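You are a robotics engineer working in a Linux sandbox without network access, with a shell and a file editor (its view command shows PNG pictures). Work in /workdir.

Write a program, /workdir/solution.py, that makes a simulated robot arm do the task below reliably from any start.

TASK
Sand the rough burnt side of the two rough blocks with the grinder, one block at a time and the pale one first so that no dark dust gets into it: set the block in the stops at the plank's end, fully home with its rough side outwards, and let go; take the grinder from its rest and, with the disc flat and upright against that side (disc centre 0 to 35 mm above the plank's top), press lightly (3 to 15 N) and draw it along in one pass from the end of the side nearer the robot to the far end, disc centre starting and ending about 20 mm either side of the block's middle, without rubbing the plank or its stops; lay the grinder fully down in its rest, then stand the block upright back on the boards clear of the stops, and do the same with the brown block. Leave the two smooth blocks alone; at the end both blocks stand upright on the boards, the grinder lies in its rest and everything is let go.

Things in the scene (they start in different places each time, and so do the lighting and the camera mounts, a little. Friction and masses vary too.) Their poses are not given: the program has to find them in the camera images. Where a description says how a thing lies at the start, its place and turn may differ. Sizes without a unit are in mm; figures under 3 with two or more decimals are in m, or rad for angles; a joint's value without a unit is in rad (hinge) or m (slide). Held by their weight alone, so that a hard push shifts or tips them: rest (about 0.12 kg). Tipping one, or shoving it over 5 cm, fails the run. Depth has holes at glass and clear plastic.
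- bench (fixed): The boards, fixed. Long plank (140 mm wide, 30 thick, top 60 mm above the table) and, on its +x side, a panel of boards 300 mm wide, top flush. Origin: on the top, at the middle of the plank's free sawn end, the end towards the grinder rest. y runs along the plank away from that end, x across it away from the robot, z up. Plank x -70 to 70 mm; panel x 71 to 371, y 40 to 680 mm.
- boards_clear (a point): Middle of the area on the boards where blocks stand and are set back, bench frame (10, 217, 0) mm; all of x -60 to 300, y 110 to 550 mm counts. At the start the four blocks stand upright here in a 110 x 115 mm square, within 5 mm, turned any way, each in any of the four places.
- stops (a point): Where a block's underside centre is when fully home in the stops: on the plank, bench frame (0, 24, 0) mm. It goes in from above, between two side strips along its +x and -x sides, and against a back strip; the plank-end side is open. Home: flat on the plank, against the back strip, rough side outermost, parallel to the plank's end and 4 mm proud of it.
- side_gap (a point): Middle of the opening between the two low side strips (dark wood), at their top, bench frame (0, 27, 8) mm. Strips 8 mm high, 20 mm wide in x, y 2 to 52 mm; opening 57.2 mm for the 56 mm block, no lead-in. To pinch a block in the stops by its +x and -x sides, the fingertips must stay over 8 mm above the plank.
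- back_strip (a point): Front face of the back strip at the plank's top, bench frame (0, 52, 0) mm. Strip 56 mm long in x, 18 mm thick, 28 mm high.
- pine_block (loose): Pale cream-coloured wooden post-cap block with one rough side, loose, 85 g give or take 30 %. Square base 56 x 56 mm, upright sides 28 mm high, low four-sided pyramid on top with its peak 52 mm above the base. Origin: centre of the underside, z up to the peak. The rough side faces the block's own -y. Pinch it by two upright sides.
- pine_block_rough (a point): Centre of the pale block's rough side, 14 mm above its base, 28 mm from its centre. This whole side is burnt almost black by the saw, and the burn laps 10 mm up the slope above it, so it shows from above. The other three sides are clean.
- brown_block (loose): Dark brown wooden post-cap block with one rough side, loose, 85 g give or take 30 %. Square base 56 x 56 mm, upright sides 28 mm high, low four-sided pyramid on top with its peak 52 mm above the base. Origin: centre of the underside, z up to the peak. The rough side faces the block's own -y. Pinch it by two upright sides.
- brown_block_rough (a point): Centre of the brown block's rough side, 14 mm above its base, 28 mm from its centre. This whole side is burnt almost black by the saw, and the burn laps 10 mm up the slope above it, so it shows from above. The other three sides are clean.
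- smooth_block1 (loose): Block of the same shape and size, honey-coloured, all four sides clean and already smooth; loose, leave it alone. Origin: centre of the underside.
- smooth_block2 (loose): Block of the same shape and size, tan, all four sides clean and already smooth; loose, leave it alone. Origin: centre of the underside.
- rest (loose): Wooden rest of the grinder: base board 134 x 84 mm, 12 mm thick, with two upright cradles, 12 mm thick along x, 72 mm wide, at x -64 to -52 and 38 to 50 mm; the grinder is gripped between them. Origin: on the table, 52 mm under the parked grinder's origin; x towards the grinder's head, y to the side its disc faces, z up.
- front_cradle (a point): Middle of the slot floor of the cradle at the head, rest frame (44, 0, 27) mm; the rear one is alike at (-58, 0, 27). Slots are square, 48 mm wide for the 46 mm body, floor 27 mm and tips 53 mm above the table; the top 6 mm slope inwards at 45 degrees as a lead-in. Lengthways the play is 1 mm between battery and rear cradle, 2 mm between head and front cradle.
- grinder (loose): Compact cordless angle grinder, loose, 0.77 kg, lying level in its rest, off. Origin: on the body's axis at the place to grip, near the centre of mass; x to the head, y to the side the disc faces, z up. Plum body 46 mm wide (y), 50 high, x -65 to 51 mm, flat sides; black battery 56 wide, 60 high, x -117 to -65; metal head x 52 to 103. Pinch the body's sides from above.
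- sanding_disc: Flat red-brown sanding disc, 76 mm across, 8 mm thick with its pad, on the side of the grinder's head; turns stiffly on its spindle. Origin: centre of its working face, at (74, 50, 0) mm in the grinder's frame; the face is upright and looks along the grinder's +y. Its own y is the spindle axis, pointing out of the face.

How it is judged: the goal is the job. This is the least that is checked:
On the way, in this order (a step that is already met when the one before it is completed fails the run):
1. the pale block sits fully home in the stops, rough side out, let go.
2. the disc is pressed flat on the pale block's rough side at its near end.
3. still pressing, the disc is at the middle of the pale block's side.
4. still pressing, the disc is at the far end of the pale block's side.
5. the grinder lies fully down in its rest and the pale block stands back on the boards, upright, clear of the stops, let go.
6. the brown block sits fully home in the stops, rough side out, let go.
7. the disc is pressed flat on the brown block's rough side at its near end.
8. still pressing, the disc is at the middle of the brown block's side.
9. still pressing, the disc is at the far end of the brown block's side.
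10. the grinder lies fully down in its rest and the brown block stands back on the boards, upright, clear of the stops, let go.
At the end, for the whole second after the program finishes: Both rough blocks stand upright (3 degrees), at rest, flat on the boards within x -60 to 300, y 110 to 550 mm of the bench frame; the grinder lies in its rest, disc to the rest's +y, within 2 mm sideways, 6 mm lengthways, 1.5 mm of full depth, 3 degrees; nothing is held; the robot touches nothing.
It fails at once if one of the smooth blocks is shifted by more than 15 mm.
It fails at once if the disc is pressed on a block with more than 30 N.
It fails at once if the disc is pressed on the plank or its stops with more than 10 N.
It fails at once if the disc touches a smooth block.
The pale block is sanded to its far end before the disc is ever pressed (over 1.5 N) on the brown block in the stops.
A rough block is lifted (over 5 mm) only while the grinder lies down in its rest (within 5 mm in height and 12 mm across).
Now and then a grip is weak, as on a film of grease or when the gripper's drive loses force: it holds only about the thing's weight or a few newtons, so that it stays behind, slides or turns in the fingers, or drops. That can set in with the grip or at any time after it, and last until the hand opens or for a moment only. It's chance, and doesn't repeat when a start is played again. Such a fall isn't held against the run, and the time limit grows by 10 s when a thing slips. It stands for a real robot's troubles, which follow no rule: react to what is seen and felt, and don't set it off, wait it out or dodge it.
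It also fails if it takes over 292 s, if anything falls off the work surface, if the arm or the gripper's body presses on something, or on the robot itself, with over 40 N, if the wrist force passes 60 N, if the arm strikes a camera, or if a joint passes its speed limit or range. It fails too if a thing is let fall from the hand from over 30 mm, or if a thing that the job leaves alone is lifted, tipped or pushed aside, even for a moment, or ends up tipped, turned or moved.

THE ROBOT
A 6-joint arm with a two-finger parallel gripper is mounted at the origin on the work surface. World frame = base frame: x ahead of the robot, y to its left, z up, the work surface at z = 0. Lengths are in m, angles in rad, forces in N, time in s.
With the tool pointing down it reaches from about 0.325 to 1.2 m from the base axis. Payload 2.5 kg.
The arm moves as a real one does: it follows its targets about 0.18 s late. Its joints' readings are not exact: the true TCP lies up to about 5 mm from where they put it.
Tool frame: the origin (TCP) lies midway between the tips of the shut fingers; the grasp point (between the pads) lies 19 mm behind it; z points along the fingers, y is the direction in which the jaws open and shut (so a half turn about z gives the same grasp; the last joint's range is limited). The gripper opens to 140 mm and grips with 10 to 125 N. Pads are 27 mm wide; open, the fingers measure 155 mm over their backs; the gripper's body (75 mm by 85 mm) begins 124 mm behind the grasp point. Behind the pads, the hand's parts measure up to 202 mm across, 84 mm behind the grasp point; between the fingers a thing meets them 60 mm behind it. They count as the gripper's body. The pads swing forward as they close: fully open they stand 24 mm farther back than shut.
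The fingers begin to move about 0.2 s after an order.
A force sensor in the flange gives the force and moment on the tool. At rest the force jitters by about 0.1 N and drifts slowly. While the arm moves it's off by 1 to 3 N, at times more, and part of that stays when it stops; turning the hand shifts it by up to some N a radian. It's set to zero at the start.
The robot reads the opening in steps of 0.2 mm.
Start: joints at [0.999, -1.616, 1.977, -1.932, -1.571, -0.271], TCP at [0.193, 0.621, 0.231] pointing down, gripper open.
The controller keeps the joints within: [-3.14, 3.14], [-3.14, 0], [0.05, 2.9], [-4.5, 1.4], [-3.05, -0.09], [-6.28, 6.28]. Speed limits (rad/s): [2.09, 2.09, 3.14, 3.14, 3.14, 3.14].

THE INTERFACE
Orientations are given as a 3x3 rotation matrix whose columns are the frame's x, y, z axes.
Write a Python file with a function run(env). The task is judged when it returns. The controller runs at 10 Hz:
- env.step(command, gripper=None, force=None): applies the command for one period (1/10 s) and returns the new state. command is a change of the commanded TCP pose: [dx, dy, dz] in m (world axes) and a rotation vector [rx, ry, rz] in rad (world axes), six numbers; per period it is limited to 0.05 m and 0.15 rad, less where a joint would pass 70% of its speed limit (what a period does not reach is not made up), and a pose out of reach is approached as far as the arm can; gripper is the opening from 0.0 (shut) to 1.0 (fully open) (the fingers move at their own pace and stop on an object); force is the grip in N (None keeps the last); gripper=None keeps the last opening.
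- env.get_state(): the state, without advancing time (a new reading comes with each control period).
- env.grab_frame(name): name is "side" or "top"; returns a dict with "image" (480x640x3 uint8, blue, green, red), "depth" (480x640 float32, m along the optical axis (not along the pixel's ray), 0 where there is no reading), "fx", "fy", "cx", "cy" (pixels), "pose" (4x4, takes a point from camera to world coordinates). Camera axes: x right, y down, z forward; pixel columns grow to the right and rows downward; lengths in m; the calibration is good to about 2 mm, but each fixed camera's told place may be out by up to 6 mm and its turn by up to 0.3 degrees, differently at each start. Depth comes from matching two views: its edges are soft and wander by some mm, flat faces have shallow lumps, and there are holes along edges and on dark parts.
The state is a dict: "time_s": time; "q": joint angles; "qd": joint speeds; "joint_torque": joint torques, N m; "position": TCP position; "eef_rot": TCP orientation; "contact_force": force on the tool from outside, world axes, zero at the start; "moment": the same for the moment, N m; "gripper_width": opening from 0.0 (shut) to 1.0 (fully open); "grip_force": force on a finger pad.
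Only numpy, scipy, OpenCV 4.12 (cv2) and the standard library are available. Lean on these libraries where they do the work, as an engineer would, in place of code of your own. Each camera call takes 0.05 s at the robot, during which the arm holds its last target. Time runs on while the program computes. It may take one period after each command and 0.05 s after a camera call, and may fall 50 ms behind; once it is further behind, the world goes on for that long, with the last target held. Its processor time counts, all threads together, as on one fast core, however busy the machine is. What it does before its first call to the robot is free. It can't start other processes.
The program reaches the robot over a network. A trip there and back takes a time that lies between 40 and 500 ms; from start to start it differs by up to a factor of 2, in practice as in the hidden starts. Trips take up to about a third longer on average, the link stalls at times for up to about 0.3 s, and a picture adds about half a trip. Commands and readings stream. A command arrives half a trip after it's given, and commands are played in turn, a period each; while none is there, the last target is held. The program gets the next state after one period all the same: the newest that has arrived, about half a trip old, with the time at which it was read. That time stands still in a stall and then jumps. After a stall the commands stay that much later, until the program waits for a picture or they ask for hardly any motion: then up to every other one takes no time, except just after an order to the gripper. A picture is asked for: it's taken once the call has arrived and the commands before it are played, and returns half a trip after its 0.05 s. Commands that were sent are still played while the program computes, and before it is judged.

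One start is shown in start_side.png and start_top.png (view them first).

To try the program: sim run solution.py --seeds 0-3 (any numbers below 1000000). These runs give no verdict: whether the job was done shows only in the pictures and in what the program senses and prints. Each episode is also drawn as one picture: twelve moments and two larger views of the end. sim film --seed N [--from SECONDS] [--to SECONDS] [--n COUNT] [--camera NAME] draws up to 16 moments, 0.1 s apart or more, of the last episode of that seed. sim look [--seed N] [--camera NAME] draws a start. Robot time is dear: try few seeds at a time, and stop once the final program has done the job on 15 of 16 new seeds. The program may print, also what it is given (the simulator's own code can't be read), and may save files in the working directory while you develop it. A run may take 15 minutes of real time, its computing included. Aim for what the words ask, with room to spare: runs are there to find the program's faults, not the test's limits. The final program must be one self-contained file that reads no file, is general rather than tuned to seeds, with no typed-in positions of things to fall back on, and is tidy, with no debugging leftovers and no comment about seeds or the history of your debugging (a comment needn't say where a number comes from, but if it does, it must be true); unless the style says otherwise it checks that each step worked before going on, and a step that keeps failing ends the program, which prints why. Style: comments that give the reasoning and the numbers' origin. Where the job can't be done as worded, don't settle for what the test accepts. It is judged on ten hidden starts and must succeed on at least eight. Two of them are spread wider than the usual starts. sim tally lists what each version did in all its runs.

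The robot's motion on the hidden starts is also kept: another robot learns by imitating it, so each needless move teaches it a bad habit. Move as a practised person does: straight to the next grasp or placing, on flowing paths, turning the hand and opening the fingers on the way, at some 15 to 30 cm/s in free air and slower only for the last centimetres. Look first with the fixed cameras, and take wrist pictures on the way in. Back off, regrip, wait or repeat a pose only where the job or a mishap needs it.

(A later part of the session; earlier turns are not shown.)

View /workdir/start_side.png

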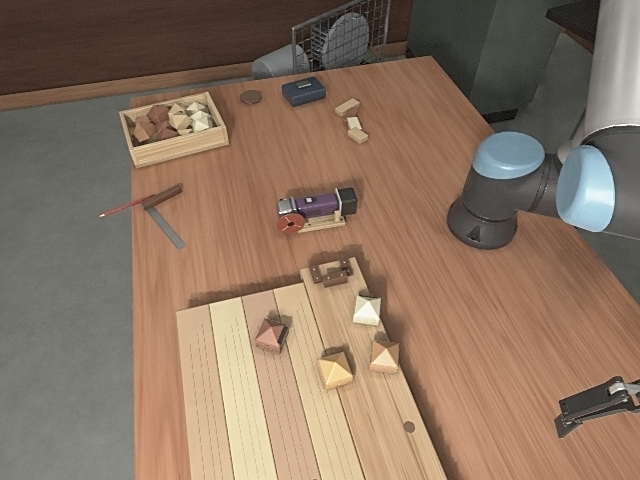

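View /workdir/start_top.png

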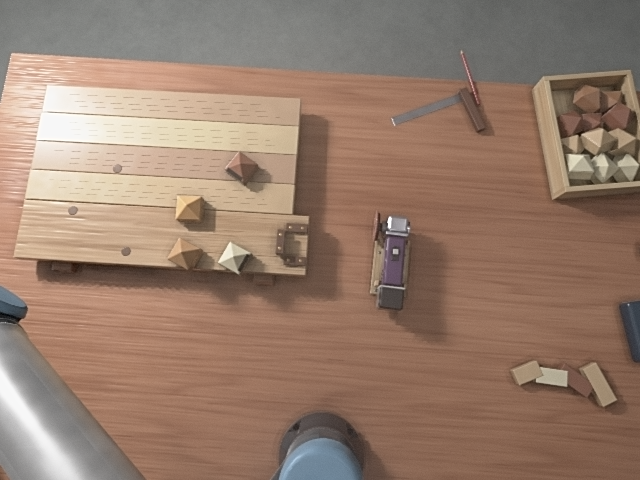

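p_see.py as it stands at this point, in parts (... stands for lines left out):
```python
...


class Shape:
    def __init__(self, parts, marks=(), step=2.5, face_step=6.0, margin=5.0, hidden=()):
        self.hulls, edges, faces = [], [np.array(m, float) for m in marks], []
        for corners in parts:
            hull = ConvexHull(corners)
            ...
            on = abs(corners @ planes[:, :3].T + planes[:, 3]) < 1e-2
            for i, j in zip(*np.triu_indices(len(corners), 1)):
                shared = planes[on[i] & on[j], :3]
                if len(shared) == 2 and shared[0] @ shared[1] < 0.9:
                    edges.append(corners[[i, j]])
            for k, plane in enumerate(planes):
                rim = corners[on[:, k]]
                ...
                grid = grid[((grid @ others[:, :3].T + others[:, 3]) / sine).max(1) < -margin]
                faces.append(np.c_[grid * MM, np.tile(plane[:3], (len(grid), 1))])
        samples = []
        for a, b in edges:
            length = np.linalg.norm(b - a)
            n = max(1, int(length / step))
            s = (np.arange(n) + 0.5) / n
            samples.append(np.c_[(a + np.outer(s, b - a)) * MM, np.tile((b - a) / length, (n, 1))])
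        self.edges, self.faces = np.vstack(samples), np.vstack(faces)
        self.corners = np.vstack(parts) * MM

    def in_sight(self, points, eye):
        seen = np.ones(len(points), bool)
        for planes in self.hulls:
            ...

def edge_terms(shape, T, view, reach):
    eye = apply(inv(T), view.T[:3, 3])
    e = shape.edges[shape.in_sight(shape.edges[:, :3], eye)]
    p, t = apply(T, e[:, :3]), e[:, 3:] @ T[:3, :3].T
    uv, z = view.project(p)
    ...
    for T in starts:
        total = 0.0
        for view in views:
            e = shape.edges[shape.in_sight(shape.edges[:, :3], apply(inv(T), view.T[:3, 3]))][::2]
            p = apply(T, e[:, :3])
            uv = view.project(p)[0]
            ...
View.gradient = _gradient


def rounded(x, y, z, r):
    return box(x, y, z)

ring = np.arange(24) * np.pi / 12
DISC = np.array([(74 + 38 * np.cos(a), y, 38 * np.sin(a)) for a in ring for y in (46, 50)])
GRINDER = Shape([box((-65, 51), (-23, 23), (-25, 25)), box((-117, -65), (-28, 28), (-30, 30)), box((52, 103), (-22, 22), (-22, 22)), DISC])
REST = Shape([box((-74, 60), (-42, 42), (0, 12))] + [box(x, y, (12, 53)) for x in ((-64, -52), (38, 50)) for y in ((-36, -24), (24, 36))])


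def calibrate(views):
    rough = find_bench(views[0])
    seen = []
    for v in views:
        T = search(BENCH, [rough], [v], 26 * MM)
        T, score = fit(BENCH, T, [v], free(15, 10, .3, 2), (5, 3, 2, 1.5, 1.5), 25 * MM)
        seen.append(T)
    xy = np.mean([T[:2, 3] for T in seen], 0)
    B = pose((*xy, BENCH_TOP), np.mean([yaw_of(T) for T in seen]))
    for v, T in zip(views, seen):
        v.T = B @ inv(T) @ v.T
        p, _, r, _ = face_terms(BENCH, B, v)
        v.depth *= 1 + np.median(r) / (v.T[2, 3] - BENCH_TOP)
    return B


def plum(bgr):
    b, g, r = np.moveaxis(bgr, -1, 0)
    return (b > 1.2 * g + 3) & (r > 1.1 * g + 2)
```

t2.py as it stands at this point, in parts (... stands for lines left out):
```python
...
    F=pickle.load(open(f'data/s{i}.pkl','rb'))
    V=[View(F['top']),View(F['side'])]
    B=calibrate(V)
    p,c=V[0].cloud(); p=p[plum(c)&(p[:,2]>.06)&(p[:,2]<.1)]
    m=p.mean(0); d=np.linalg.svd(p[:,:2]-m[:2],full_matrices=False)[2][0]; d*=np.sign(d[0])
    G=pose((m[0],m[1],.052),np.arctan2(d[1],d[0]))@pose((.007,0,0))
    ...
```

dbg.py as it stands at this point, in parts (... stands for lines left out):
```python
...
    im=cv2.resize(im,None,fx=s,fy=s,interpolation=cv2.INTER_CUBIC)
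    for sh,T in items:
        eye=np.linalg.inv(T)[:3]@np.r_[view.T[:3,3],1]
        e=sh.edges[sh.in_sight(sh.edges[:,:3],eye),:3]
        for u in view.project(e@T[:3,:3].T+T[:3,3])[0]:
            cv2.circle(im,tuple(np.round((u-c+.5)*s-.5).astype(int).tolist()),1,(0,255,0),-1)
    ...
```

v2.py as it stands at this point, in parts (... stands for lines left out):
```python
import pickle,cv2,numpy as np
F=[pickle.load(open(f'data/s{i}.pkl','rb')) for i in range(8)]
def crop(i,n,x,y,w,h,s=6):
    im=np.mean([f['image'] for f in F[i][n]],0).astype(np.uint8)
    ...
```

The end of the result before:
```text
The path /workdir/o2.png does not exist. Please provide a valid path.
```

```bash
cd /workdir; sed -i 's/return (b > 1.2 \* g + 3) & (r > 1.1 \* g + 2)/return (b > 1.06 * g + 2) \& (r > 1.06 * g + 2)/' p_see.py; sed -i 's/p=p\[plum(c)&(p\[:,2\]>.06)&(p\[:,2\]<.1)\]/k=plum(c)\&(p[:,2]>.06)\&(p[:,2]<.1); p=p[k]; print(np.median(c[k],0),np.ptp(p,axis=0))/' t2.py; python3 t2.py
```

View /workdir/o.png

View /workdir/o2.png

```text
[102.   81.5  97.5] [0.12 0.06 0.02]
870 [ 526.95 -291.01   52.  ] 6.391831494415219 0.25615859266886637 [   3.23 -274.85   -8.  ] 11.889912747088353
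[102.5  81.   97. ] [0.12 0.05 0.02]
723 [ 537.57 -202.76   52.  ] -3.653730116648095 0.23154866333108431 [  -6.14 -118.74   -8.  ] -8.783854225730593
[84.  65.5 79. ] [0.12 0.07 0.03]
759 [ 545.47 -175.99   52.  ] -13.639150589671036 0.2674263165691349 [  35.16 -163.76   -8.  ] -9.12974580409354
[95.5 76.  90.5] [0.12 0.06 0.02]
830 [ 459.83 -284.32   52.  ] -9.373535191297304 0.26107622305550077 [  -7.68 -294.66   -8.  ] -10.32546285666092
[87.25 70.   83.5 ] [0.12 0.06 0.03]
832 [ 474.63 -361.     52.  ] -9.310080816258312 0.2534523024251702 [ -52.71 -360.2    -8.  ] -4.569533099570771
[86.  69.5 81. ] [0.12 0.07 0.02]
779 [ 437.64 -364.18   52.  ] -12.282925181822522 0.23453193495659544 [ -30.87 -333.53   -8.  ] -9.785574268200564
[85.  71.  85.5] [0.11 0.05 0.02]
723 [ 474.95 -166.27   52.  ] -5.4502451364921916 0.2439218272751674 [ -55.75 -164.01   -8.  ] -4.204115133709661
[100.   78.5  94.5] [0.12 0.06 0.02]
857 [ 397.92 -240.47   52.  ] 9.861788709401564 0.26177237397056297 [ -14.54 -334.81   -8.  ] 12.740795372017837
```

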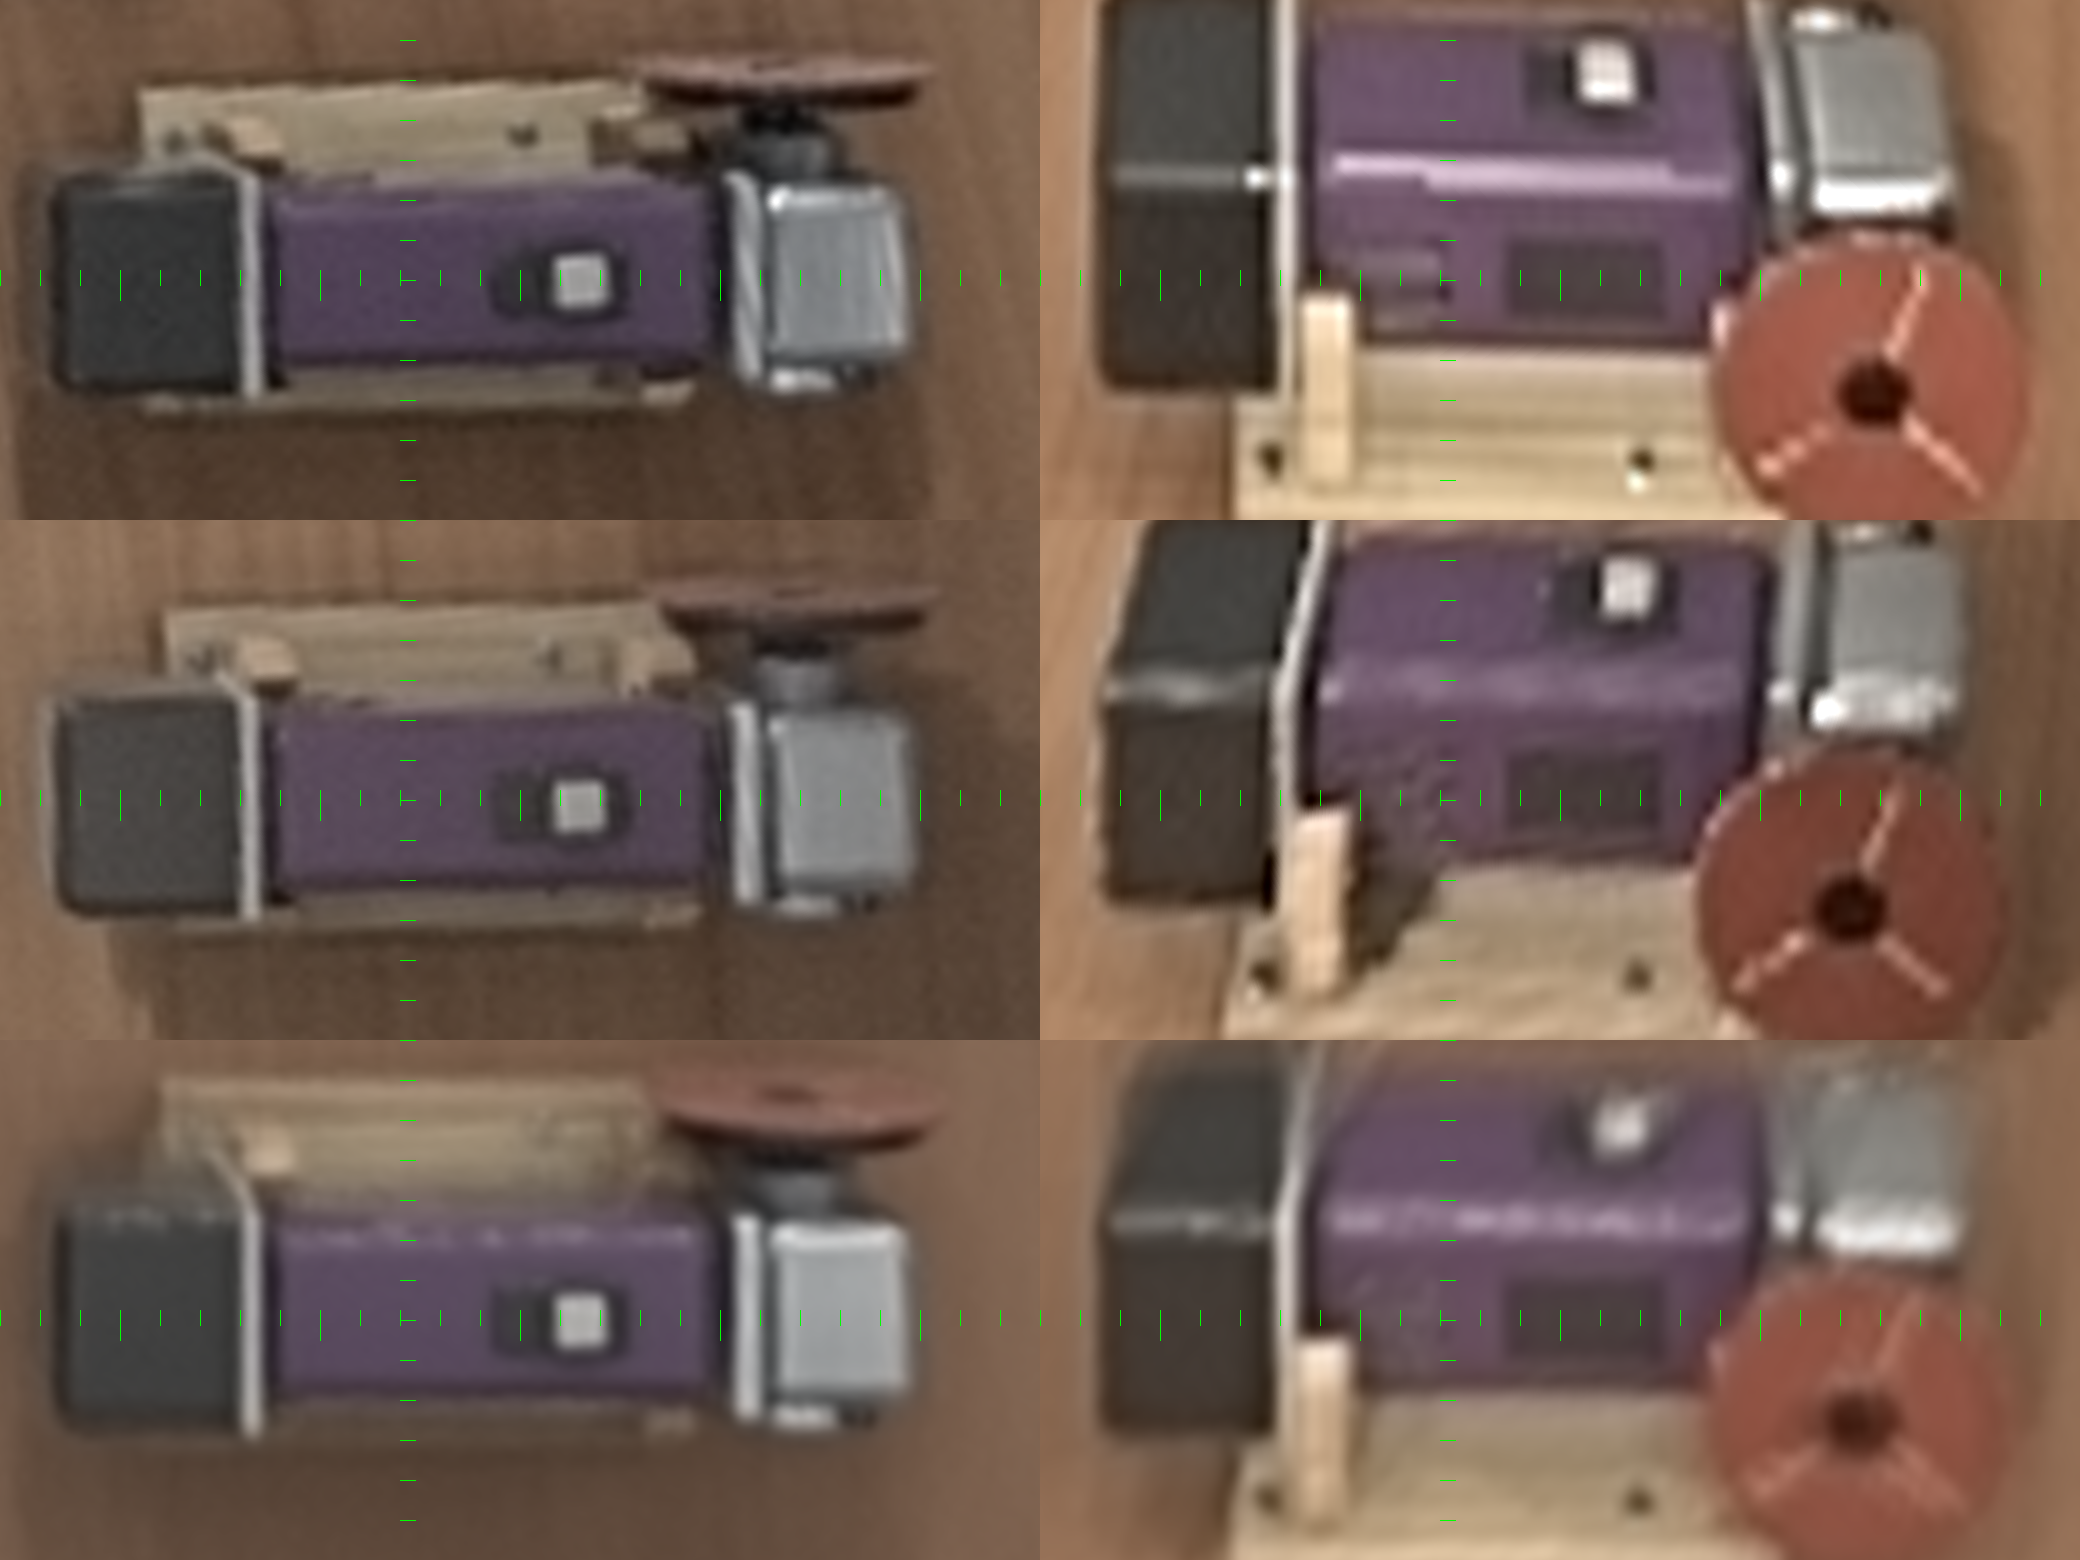

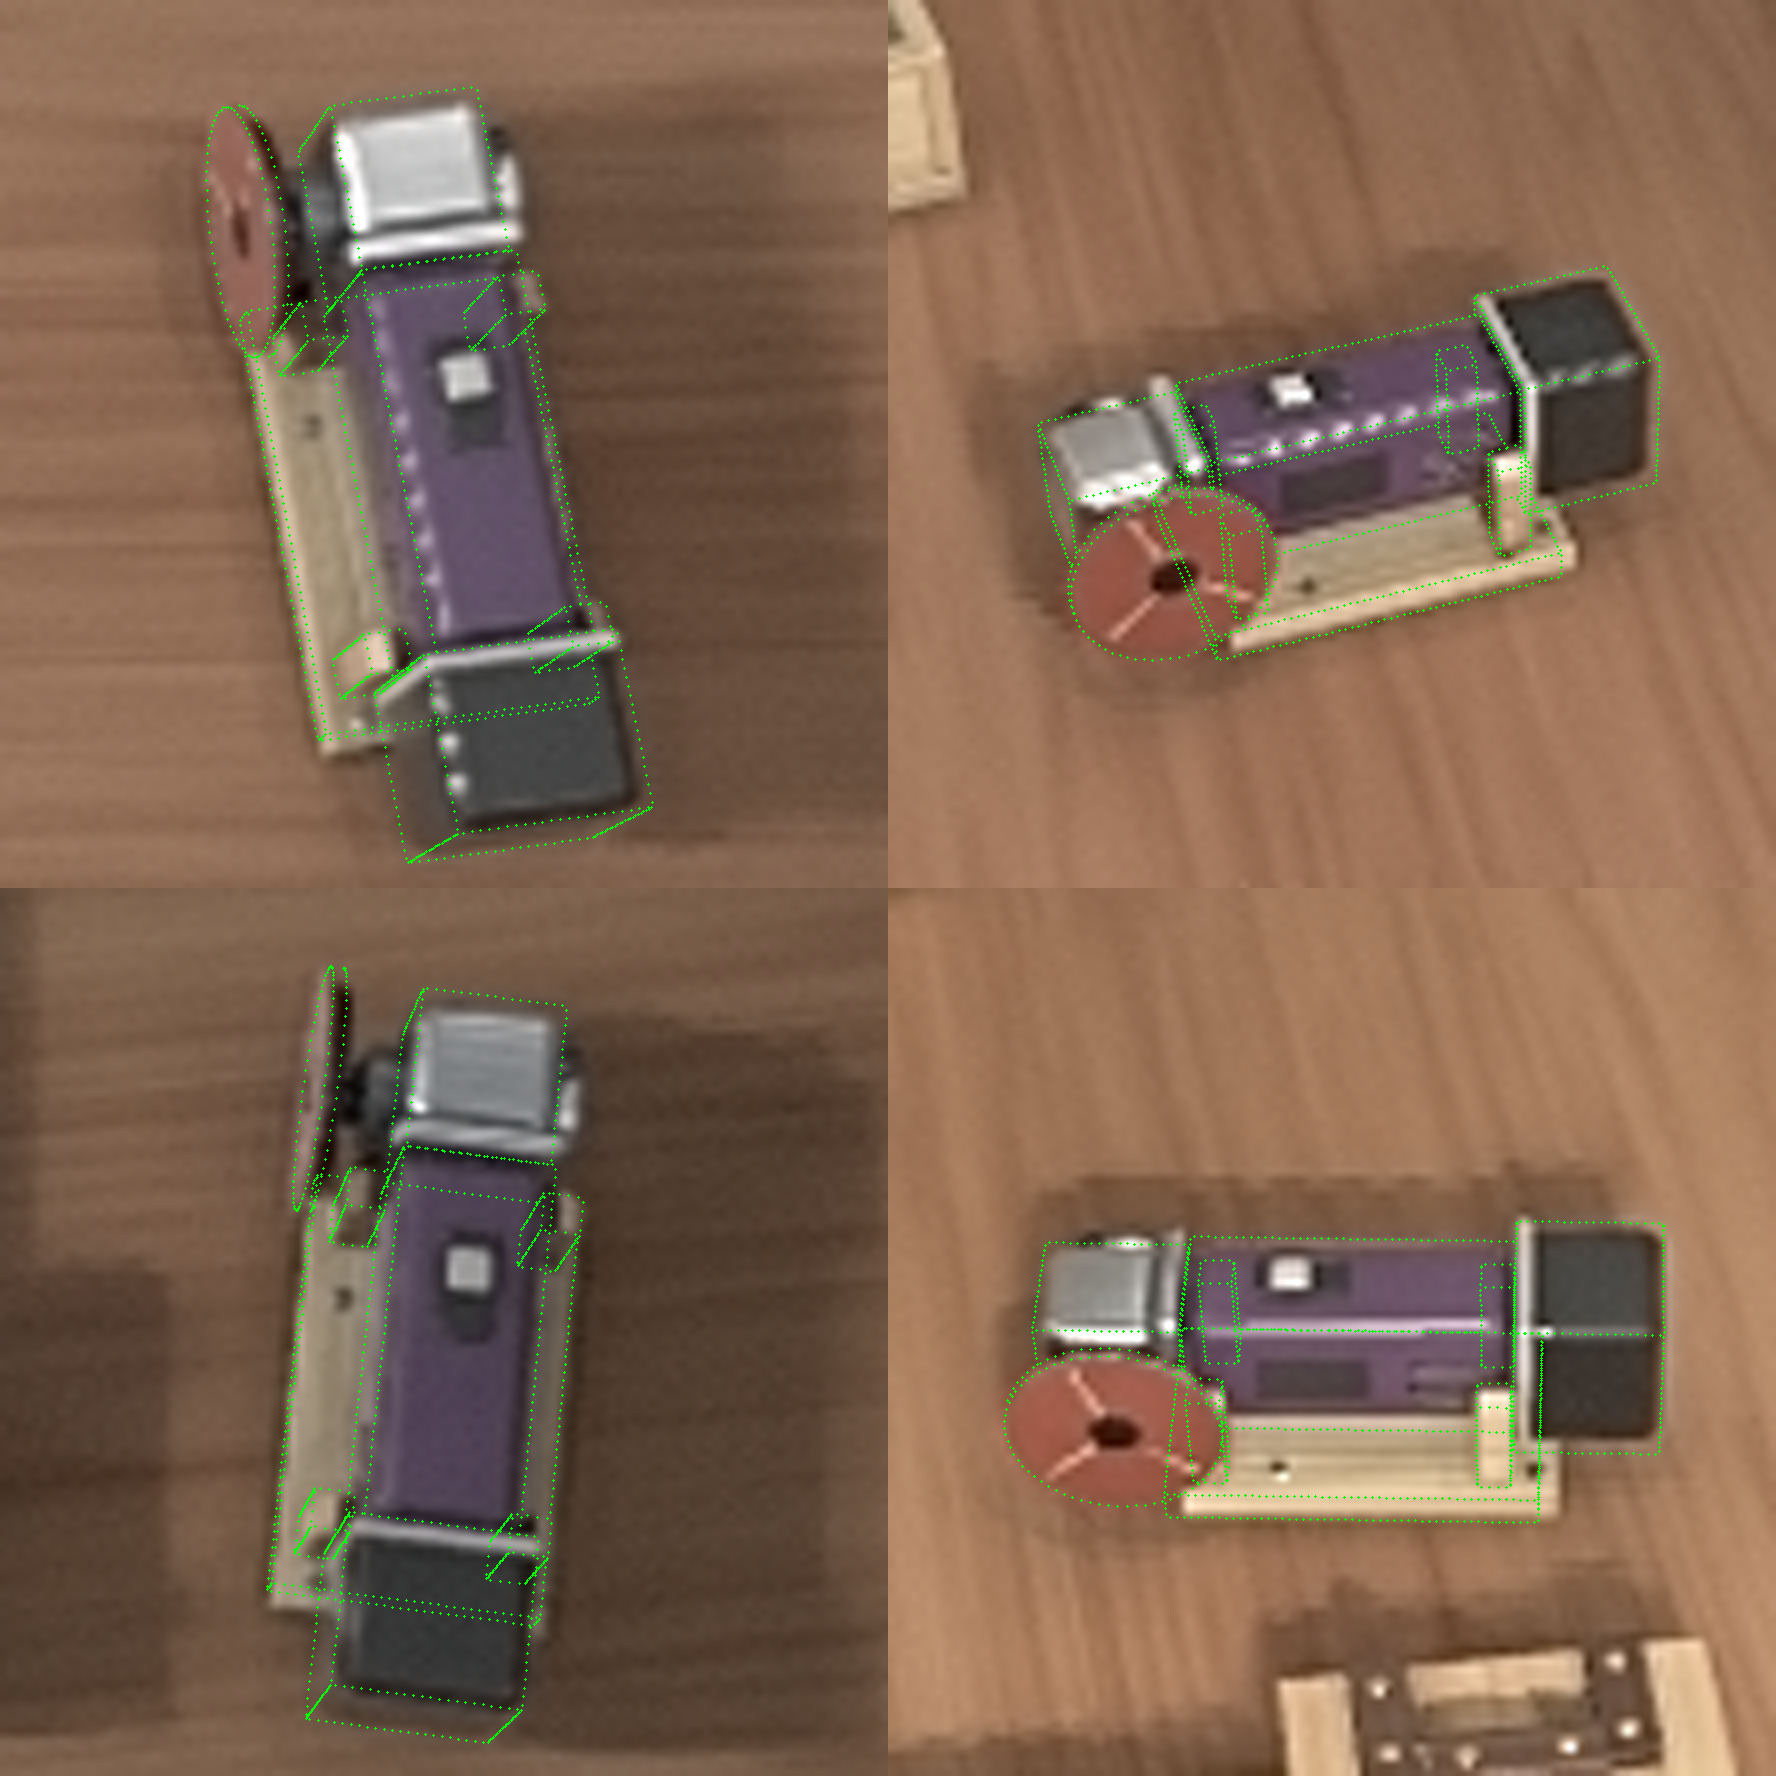

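```bash
cd /workdir; python3 - <<'E'
s=open('p_see.py').read()
s=s.replace("face_step=6.0, margin=5.0, hidden=()):\n        self.hulls, edges, faces = [], [np.array(m, float) for m in marks], []",
"face_step=6.0, margin=5.0):\n        self.hulls, edges, faces = [], [(*np.array(m, float), np.zeros(6)) for m in marks], []")
s=s.replace("""                if len(shared) == 2 and shared[0] @ shared[1] < 0.9:
                    edges.append(corners[[i, j]])""","""                if len(shared) == 2:
                    sharp = shared[0] @ shared[1] < 0.68
                    edges.append((corners[i], corners[j], shared.ravel() * (not sharp)))""")
s=s.replace("for a, b in edges:","for a, b, flanks in edges:").replace("np.tile((b - a) / length, (n, 1))])","np.tile(np.r_[(b - a) / length, flanks], (n, 1))])")
s=s.replace("    def in_sight(self","""    def edges_seen(self, eye):
        e = self.edges
        ray = eye - e[:, :3]
        e = e[(e[:, 6:9] * ray).sum(1) * (e[:, 9:] * ray).sum(1) <= 0]
        return e[self.in_sight(e[:, :3], eye), :6]

    def in_sight(self""")
s=s.replace("e = shape.edges[shape.in_sight(shape.edges[:, :3], eye)]","e = shape.edges_seen(eye)")
s=s.replace("e = shape.edges[shape.in_sight(shape.edges[:, :3], apply(inv(T), view.T[:3, 3]))][::2]","e = shape.edges_seen(apply(inv(T), view.T[:3, 3]))[::2]")
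a=s.index("def rounded("); b=s.index("def calibrate")
s=s[:a]+'''def rounded(x, y, z, r):
    inner = box(*[(low + r, high - r) for low, high in (x, y, z)])
    outward = np.sign(inner - inner.mean(0))
    return np.vstack([inner + outward * r * (0.414 + 0.586 * axis) for axis in np.eye(3)])


def loop(points):
    return list(zip(points, np.roll(points, 1, axis=0)))


def circle(radius, y, n=24):
    a = np.arange(n) * 2 * np.pi / n
    return np.c_[74 + radius * np.cos(a), np.full(n, y), radius * np.sin(a)]


def make_grinder(rb=7, rB=6, band=(-69, -65), bh=(28.5, 30.5), hd=(21, 22), end=-117, btn=(9, 21, 6, 30), hub=8.5):
  return Shape([rounded((-72, 58), (-23, 23), (-25, 25), rb), rounded((end, -62), (-28, 28), (-30, 30), rB),
                 box(band, (-bh[0], bh[0]), (-bh[1], bh[1])), rounded((58, 101), (-hd[0], hd[0]), (-hd[1], hd[1]), 7),
                 rounded((52, 59), (-24, 24), (-26, 26), 2),
                 np.vstack([circle(38, 50), circle(37, 47)])],
                loop(circle(hub, 50, 12)) + loop([(btn[0], -btn[2], btn[3]), (btn[1], -btn[2], btn[3]), (btn[1], btn[2], btn[3]), (btn[0], btn[2], btn[3])]))
GRINDER = make_grinder()
REST = Shape([box((-80, 54), (-42, 42), (0, 12))] + [box(x, y, (12, 53)) for x in ((-64, -52), (38, 50)) for y in ((-36, -24), (24, 36))])


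'''+s[b:]
s+='''

def find_blocks(views, B):
    p, colour = views[0].cloud()
    q = apply(inv(B), p)
    keep = (q[:, 2] > 18 * MM) & (q[:, 2] < 62 * MM) & (q[:, 0] > -110 * MM) & (q[:, 0] < 380 * MM) & (q[:, 1] > 78 * MM) & (q[:, 1] < 680 * MM)
    q, colour = q[keep], colour[keep]
    grid, ij = raster(q[:, :2], 3 * MM)
    labels = ndimage.label(ndimage.binary_opening(ndimage.binary_closing(grid), np.ones((4, 4))))[0][ij[:, 0], ij[:, 1]]
    out = []
    for k in range(1, labels.max() + 1):
        blob = q[labels == k]
        if len(blob) < 200:
            continue
        centre, _, angle = cv2.minAreaRect(blob[:, :2].astype(np.float32))
        T = B @ pose((*centre, 0), angle * DEG)
        T = search(BLOCK, [T @ pose(yaw=a * DEG) for a in (-12, -6, 0, 6, 12)], views, 8 * MM)
        T, score = fit(BLOCK, T, views, free(5, 0, 0, 6), (2.5, 2, 1.5))
        dark = []
        for quarter in range(4):
            S = T @ pose(yaw=quarter * np.pi / 2)
            x = np.linspace(-14, 14, 9)
            ratios = []
            for v in views:
                lum = [v.sample(v.image, v.project(apply(S, np.c_[x * w, x * 0 - 28 + d, x * 0 + 28 + d * 24 / 28] * MM))[0]).mean(0) for d, w in ((4, 1), (15, .5))]
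                ratios.append(lum[0][2] / lum[1][2])
            dark.append(ratios)
        out.append((T, score, np.median(colour[labels == k], 0), np.array(dark), len(blob)))
    return out
'''
open('p_see.py','w').write(s)
s=open('dbg.py').read().replace("sh.edges[sh.in_sight(sh.edges[:,:3],eye),:3]","sh.edges_seen(eye)[:,:3]"); open('dbg.py','w').write(s)
E
cat > t3.py <<'E'
from p_see import *
from dbg import *
np.set_printoptions(precision=2,suppress=True,linewidth=170)
ims=[];g=[]
for i in range(8):
    F=pickle.load(open(f'data/s{i}.pkl','rb'))
    V=[View(F['top'][:1]),View(F['side'][:1])]
    B=calibrate(V)
    t=time.process_time()
    bl=find_blocks(V,B); print(i,time.process_time()-t)
    for T,sc,c,d,n in bl:
        a=[fit(BLOCK,T,[v],free(5,0,0,6),(2,1.5))[0] for v in V]
        print('  ',apply(inv(B),T[:3,3])*1e3,'%.2f'%sc,c,c/c.sum(),d.T.ravel(),n,(a[0]-a[1])[:2,3]*1e3,'%.1f'%(yaw_of(inv(a[0])@a[1])/DEG))
    if i in(1,4,6): ims.append(np.vstack([draw(v,[(BLOCK,b[0]) for b in bl],np.mean([b[0][:3,3] for b in bl],0)+UP*.02,60,5) for v in V]))
    p,c=V[0].cloud(); p=p[plum(c)&(p[:,2]>.06)&(p[:,2]<.1)]
    m=p.mean(0); d=np.linalg.svd(p[:,:2]-m[:2],full_matrices=False)[2][0]; d*=np.sign(d[0])
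    G=pose((m[0],m[1],.052),np.arctan2(d[1],d[0]))@pose((.007,0,0))
    G=search(GRINDER,[G@pose(yaw=a*DEG) for a in (-3,0,3)],V,.012)
    G,s=fit(GRINDER,G,V,free(10,1,0,4))
    o=[fit(GRINDER,G,[v],free(10,0,0,4))[0] for v in V]+[pose((0,0,.052))@fit(REST,G@pose((0,0,-.052)),V,free(10,0,0,4),(2,1.5,1.5))[0]]+[fit(GRINDER,G,V[1:],free(10,10,4,4))[0]]
    print('G',G[:3,3]*1e3,'%.2f %.2f'%(yaw_of(G)/DEG,s),*[np.r_[(inv(G)@a)[:3,3]*1e3,Rotation.from_matrix((inv(G)@a)[:3,:3]).as_rotvec()[k:]/DEG] for a,k in zip(o,(2,2,2,0))])
    if i in(0,2,5): g.append(np.vstack([draw(v,[(GRINDER,G)],G[:3,3],55,6) for v in V]))
cv2.imwrite('o.png',np.hstack(ims)); cv2.imwrite('o2.png',np.hstack(g))
E
python3 t3.py
```

View /workdir/o.png

View /workdir/o2.png

```text
0 0.3282249370000001
   [-41.98 156.37  -0.  ] 0.55 [ 80.  96. 131.] [0.26 0.31 0.43] [0.98 0.98 0.96 0.46 1.11 1.02 0.99 0.58] 511 [-0.12 -0.69] -0.3
   [-43.41 274.64  -0.  ] 0.47 [171. 197. 203.] [0.3  0.35 0.36] [1.06 1.03 1.03 0.25 1.09 1.02 1.   0.31] 565 [ 0.14 -0.91] 0.1
   [ 62.35 157.2    0.  ] 0.44 [125. 163. 194.] [0.26 0.34 0.4 ] [1.   1.   1.01 1.03 1.01 1.01 1.01 0.97] 590 [0.48 0.22] -1.2
   [ 68.59 275.58  -0.  ] 0.39 [112. 144. 176.] [0.26 0.33 0.41] [1.   0.97 1.   1.03 0.99 1.01 1.   1.01] 475 [1.5  0.01] -1.5
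G [ 526.86 -292.36   52.46] 6.50 0.33 [-0.29  1.02 -0.    0.48] [ 0.2  -0.89 -0.    0.1 ] [ 0.42 -1.11  0.   -0.3 ] [ 0.89 -1.34 -0.64  0.3  -0.97  0.86]
1 0.3343758870000002
   [-46.56 161.69   0.  ] 0.48 [151. 176. 183.] [0.3  0.35 0.36] [0.24 1.03 1.04 1.03 0.52 1.   1.05 1.05] 540 [ 0.75 -0.08] 1.8
   [-42.07 276.86  -0.  ] 0.46 [ 72.  85. 116.] [0.26 0.31 0.42] [0.98 0.95 0.44 0.98 1.   1.   0.43 1.05] 512 [-0.42  0.3 ] 1.6
   [ 67.08 157.67   0.  ] 0.39 [ 85. 118. 148.] [0.24 0.34 0.42] [0.99 0.99 1.02 1.01 1.   1.01 1.02 1.  ] 469 [0.64 1.22] -0.8
   [ 61.53 274.21   0.  ] 0.45 [ 98. 131. 164.] [0.25 0.33 0.42] [0.98 0.98 1.01 1.01 1.   1.02 0.99 1.02] 517 [-0.55  0.56] 0.8
G [ 537.18 -202.63   49.93] -3.00 0.36 [-0.06 -0.02  0.   -0.03] [ 0.13  0.07 -0.    0.13] [0.43 0.19 0.   0.54] [ 0.34 -0.65 -0.76  1.74 -1.    0.83]
2 0.30133114699999997
   [-46.57 161.69  -0.  ] 0.43 [56. 66. 89.] [0.27 0.31 0.42] [0.95 0.96 0.43 0.97 0.95 1.   0.39 1.07] 548 [-0.48 -1.19] -0.3
   [-45.66 279.39  -0.  ] 0.42 [ 81. 105. 131.] [0.26 0.33 0.41] [0.98 0.99 0.99 1.02 0.98 1.02 1.   1.01] 541 [ 0.59 -0.78] -0.4
   [ 69.36 277.05  -0.  ] 0.46 [100. 135. 166.] [0.25 0.34 0.41] [0.99 1.   1.02 1.03 1.02 1.   1.01 1.01] 541 [ 1.22 -0.49] -0.4
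   [113.4  153.81   0.  ] 0.49 [126. 146. 152.] [0.3  0.34 0.36] [1.04 1.02 0.34 1.02 0.95 1.02 0.37 1.01] 521 [ 1.22 -0.08] 0.3
G [ 544.19 -175.41   54.48] -13.28 0.35 [-0.91  0.53  0.    0.14] [ 0.26 -0.57 -0.    0.13] [ 0.55 -0.4   0.    0.3 ] [ 0.53 -1.89 -1.48 -0.29 -0.4   0.38]
3 0.34588601999999913
   [-46.34 161.01  -0.  ] 0.38 [ 89. 115. 142.] [0.26 0.33 0.41] [1.   0.97 0.99 1.02 0.99 1.   1.01 0.91] 573 [-0.33 -0.93] -0.2
   [-41.81 276.97  -0.  ] 0.45 [158.  183.5 191. ] [0.3  0.34 0.36] [1.05 0.37 1.03 1.05 1.08 0.54 1.03 1.  ] 504 [ 0.31 -1.72] 0.3
   [ 60.97 163.86  -0.  ] 0.41 [100.5 139.5 172.5] [0.24 0.34 0.42] [0.97 1.   1.01 1.03 0.99 1.   1.01 0.99] 570 [ 0.3 -0.6] 0.9
   [124.05 335.88  -0.  ] 0.47 [ 78.5  94.  125.5] [0.26 0.32 0.42] [0.99 0.97 0.97 0.45 1.11 1.   1.01 0.44] 572 [-0.16 -1.62] -0.2
G [ 459.   -283.64   53.96] -9.79 0.30 [-1.31  2.54 -0.   -0.48] [ 0.54  0.02  0.   -0.06] [-0.2   1.44  0.    0.25] [ 1.48  1.31  1.43 -0.55 -1.52  1.17]
4 0.33688806900000046
   [-45.21 162.64  -0.  ] 0.40 [ 93. 123. 154.] [0.25 0.33 0.42] [1.04 0.98 0.98 1.03 0.95 1.02 1.01 1.03] 518 [ 0.08 -1.25] 0.9
   [-44.98 275.42  -0.  ] 0.48 [151. 176. 184.] [0.3  0.34 0.36] [1.02 1.04 1.03 0.22 1.04 1.   1.05 0.55] 545 [ 0.57 -0.68] -0.9
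   [ 70.23 124.16  -0.  ] 0.55 [ 71.  83. 111.] [0.27 0.31 0.42] [0.42 0.96 0.97 0.98 0.78 0.99 1.   0.94] 506 [ 0.08 -0.48] -0.4
   [ 69.28 278.69  -0.  ] 0.47 [105. 146. 182.] [0.24 0.34 0.42] [1.05 0.99 1.01 1.   1.1  1.01 1.   0.99] 463 [ 0.6  -0.39] -0.2
G [ 474.97 -358.32   54.21] -9.64 0.32 [-0.48  0.23  0.    0.  ] [ 0.47 -0.91 -0.    0.45] [-0.34 -0.99  0.    0.38] [ 0.73 -1.5  -0.95  0.11 -0.87  1.06]
5 0.3750838940000012
   [-44.56 278.18  -0.  ] 0.49 [58. 71. 98.] [0.26 0.31 0.43] [1.   0.96 0.39 0.98 0.98 1.   0.37 0.99] 533 [-0.39  0.09] 0.5
   [-45.65 163.31  -0.  ] 0.41 [ 79. 102. 126.] [0.26 0.33 0.41] [0.97 0.98 0.99 0.98 0.99 1.01 1.01 1.09] 525 [-0.3  -0.29] 1.6
   [ 48.69 346.11  -0.  ] 0.45 [139. 160. 165.] [0.3  0.34 0.36] [0.19 1.03 1.03 1.03 0.28 1.01 1.02 1.04] 519 [0.76 0.05] -1.1
   [ 65.68 157.51  -0.  ] 0.43 [ 84. 115. 144.] [0.24 0.34 0.42] [0.99 0.99 1.   1.01 1.01 1.01 0.98 1.  ] 531 [0.12 0.33] 0.8
G [ 437.01 -362.9    51.39] -12.78 0.32 [-0.36  0.59 -0.   -0.04] [ 0.26 -0.37 -0.    0.18] [ 1.18  0.46  0.   -0.6 ] [ 0.44 -0.97 -0.36 -0.7  -0.39  0.26]
6 0.33868000300000034
   [-48.5 163.7   0. ] 0.45 [145. 168. 175.] [0.3  0.34 0.36] [1.01 0.43 1.03 1.06 0.99 0.24 1.01 1.05] 534 [0.53 0.92] -1.7
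   [-42.06 275.62   0.  ] 0.36 [ 85. 116. 145.] [0.25 0.34 0.42] [0.99 0.97 0.99 1.   1.   1.02 0.98 1.02] 542 [1.28 0.47] -1.3
   [ 62.81 273.05  -0.  ] 0.37 [ 77.   99.  121.5] [0.26 0.33 0.41] [0.98 1.02 1.03 1.   0.97 1.02 0.98 0.95] 546 [ 0.06 -1.24] -1.4
   [103.73 179.91  -0.  ] 0.43 [64. 76. 97.] [0.27 0.32 0.41] [0.97 1.01 0.55 1.01 1.07 1.02 0.63 0.99] 551 [-0.3  -1.11] -1.4
G [ 473.84 -167.38   52.26] -5.47 0.32 [-0.25  0.91 -0.    0.58] [ 0.05 -1.2  -0.    0.21] [0.5  0.64 0.   0.84] [-0.09 -1.9  -1.46  1.44 -0.15  0.41]
7 0.3300584830000002
   [-48.06 275.59  -0.  ] 0.35 [166. 188. 195.] [0.3  0.34 0.36] [0.26 1.04 1.03 1.03 0.43 1.01 1.01 1.02] 568 [ 2.09 -0.57] -1.3
   [-47.02 159.03  -0.  ] 0.43 [108. 147. 183.] [0.25 0.34 0.42] [1.   1.   1.01 1.   1.02 1.   1.04 0.94] 555 [ 1.1 -0.3] 0.6
   [ 69.61 277.6   -0.  ] 0.38 [106. 136. 170.] [0.26 0.33 0.41] [0.97 1.   1.01 1.03 1.02 1.   1.01 1.08] 527 [ 1.18 -1.3 ] -1.0
   [154.52 128.37  -0.  ] 0.50 [ 84.  99. 137.] [0.26 0.31 0.43] [0.95 0.59 0.97 1.01 1.04 0.41 1.01 0.94] 508 [ 0.36 -1.64] -0.3
G [ 398.28 -239.84   54.27] 9.76 0.34 [-0.79  2.14 -0.   -0.67] [ 0.21 -0.75  0.    0.11] [-0.37  0.61  0.    0.15] [ 0.64 -0.52  0.38 -0.64 -1.31  0.68]
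```

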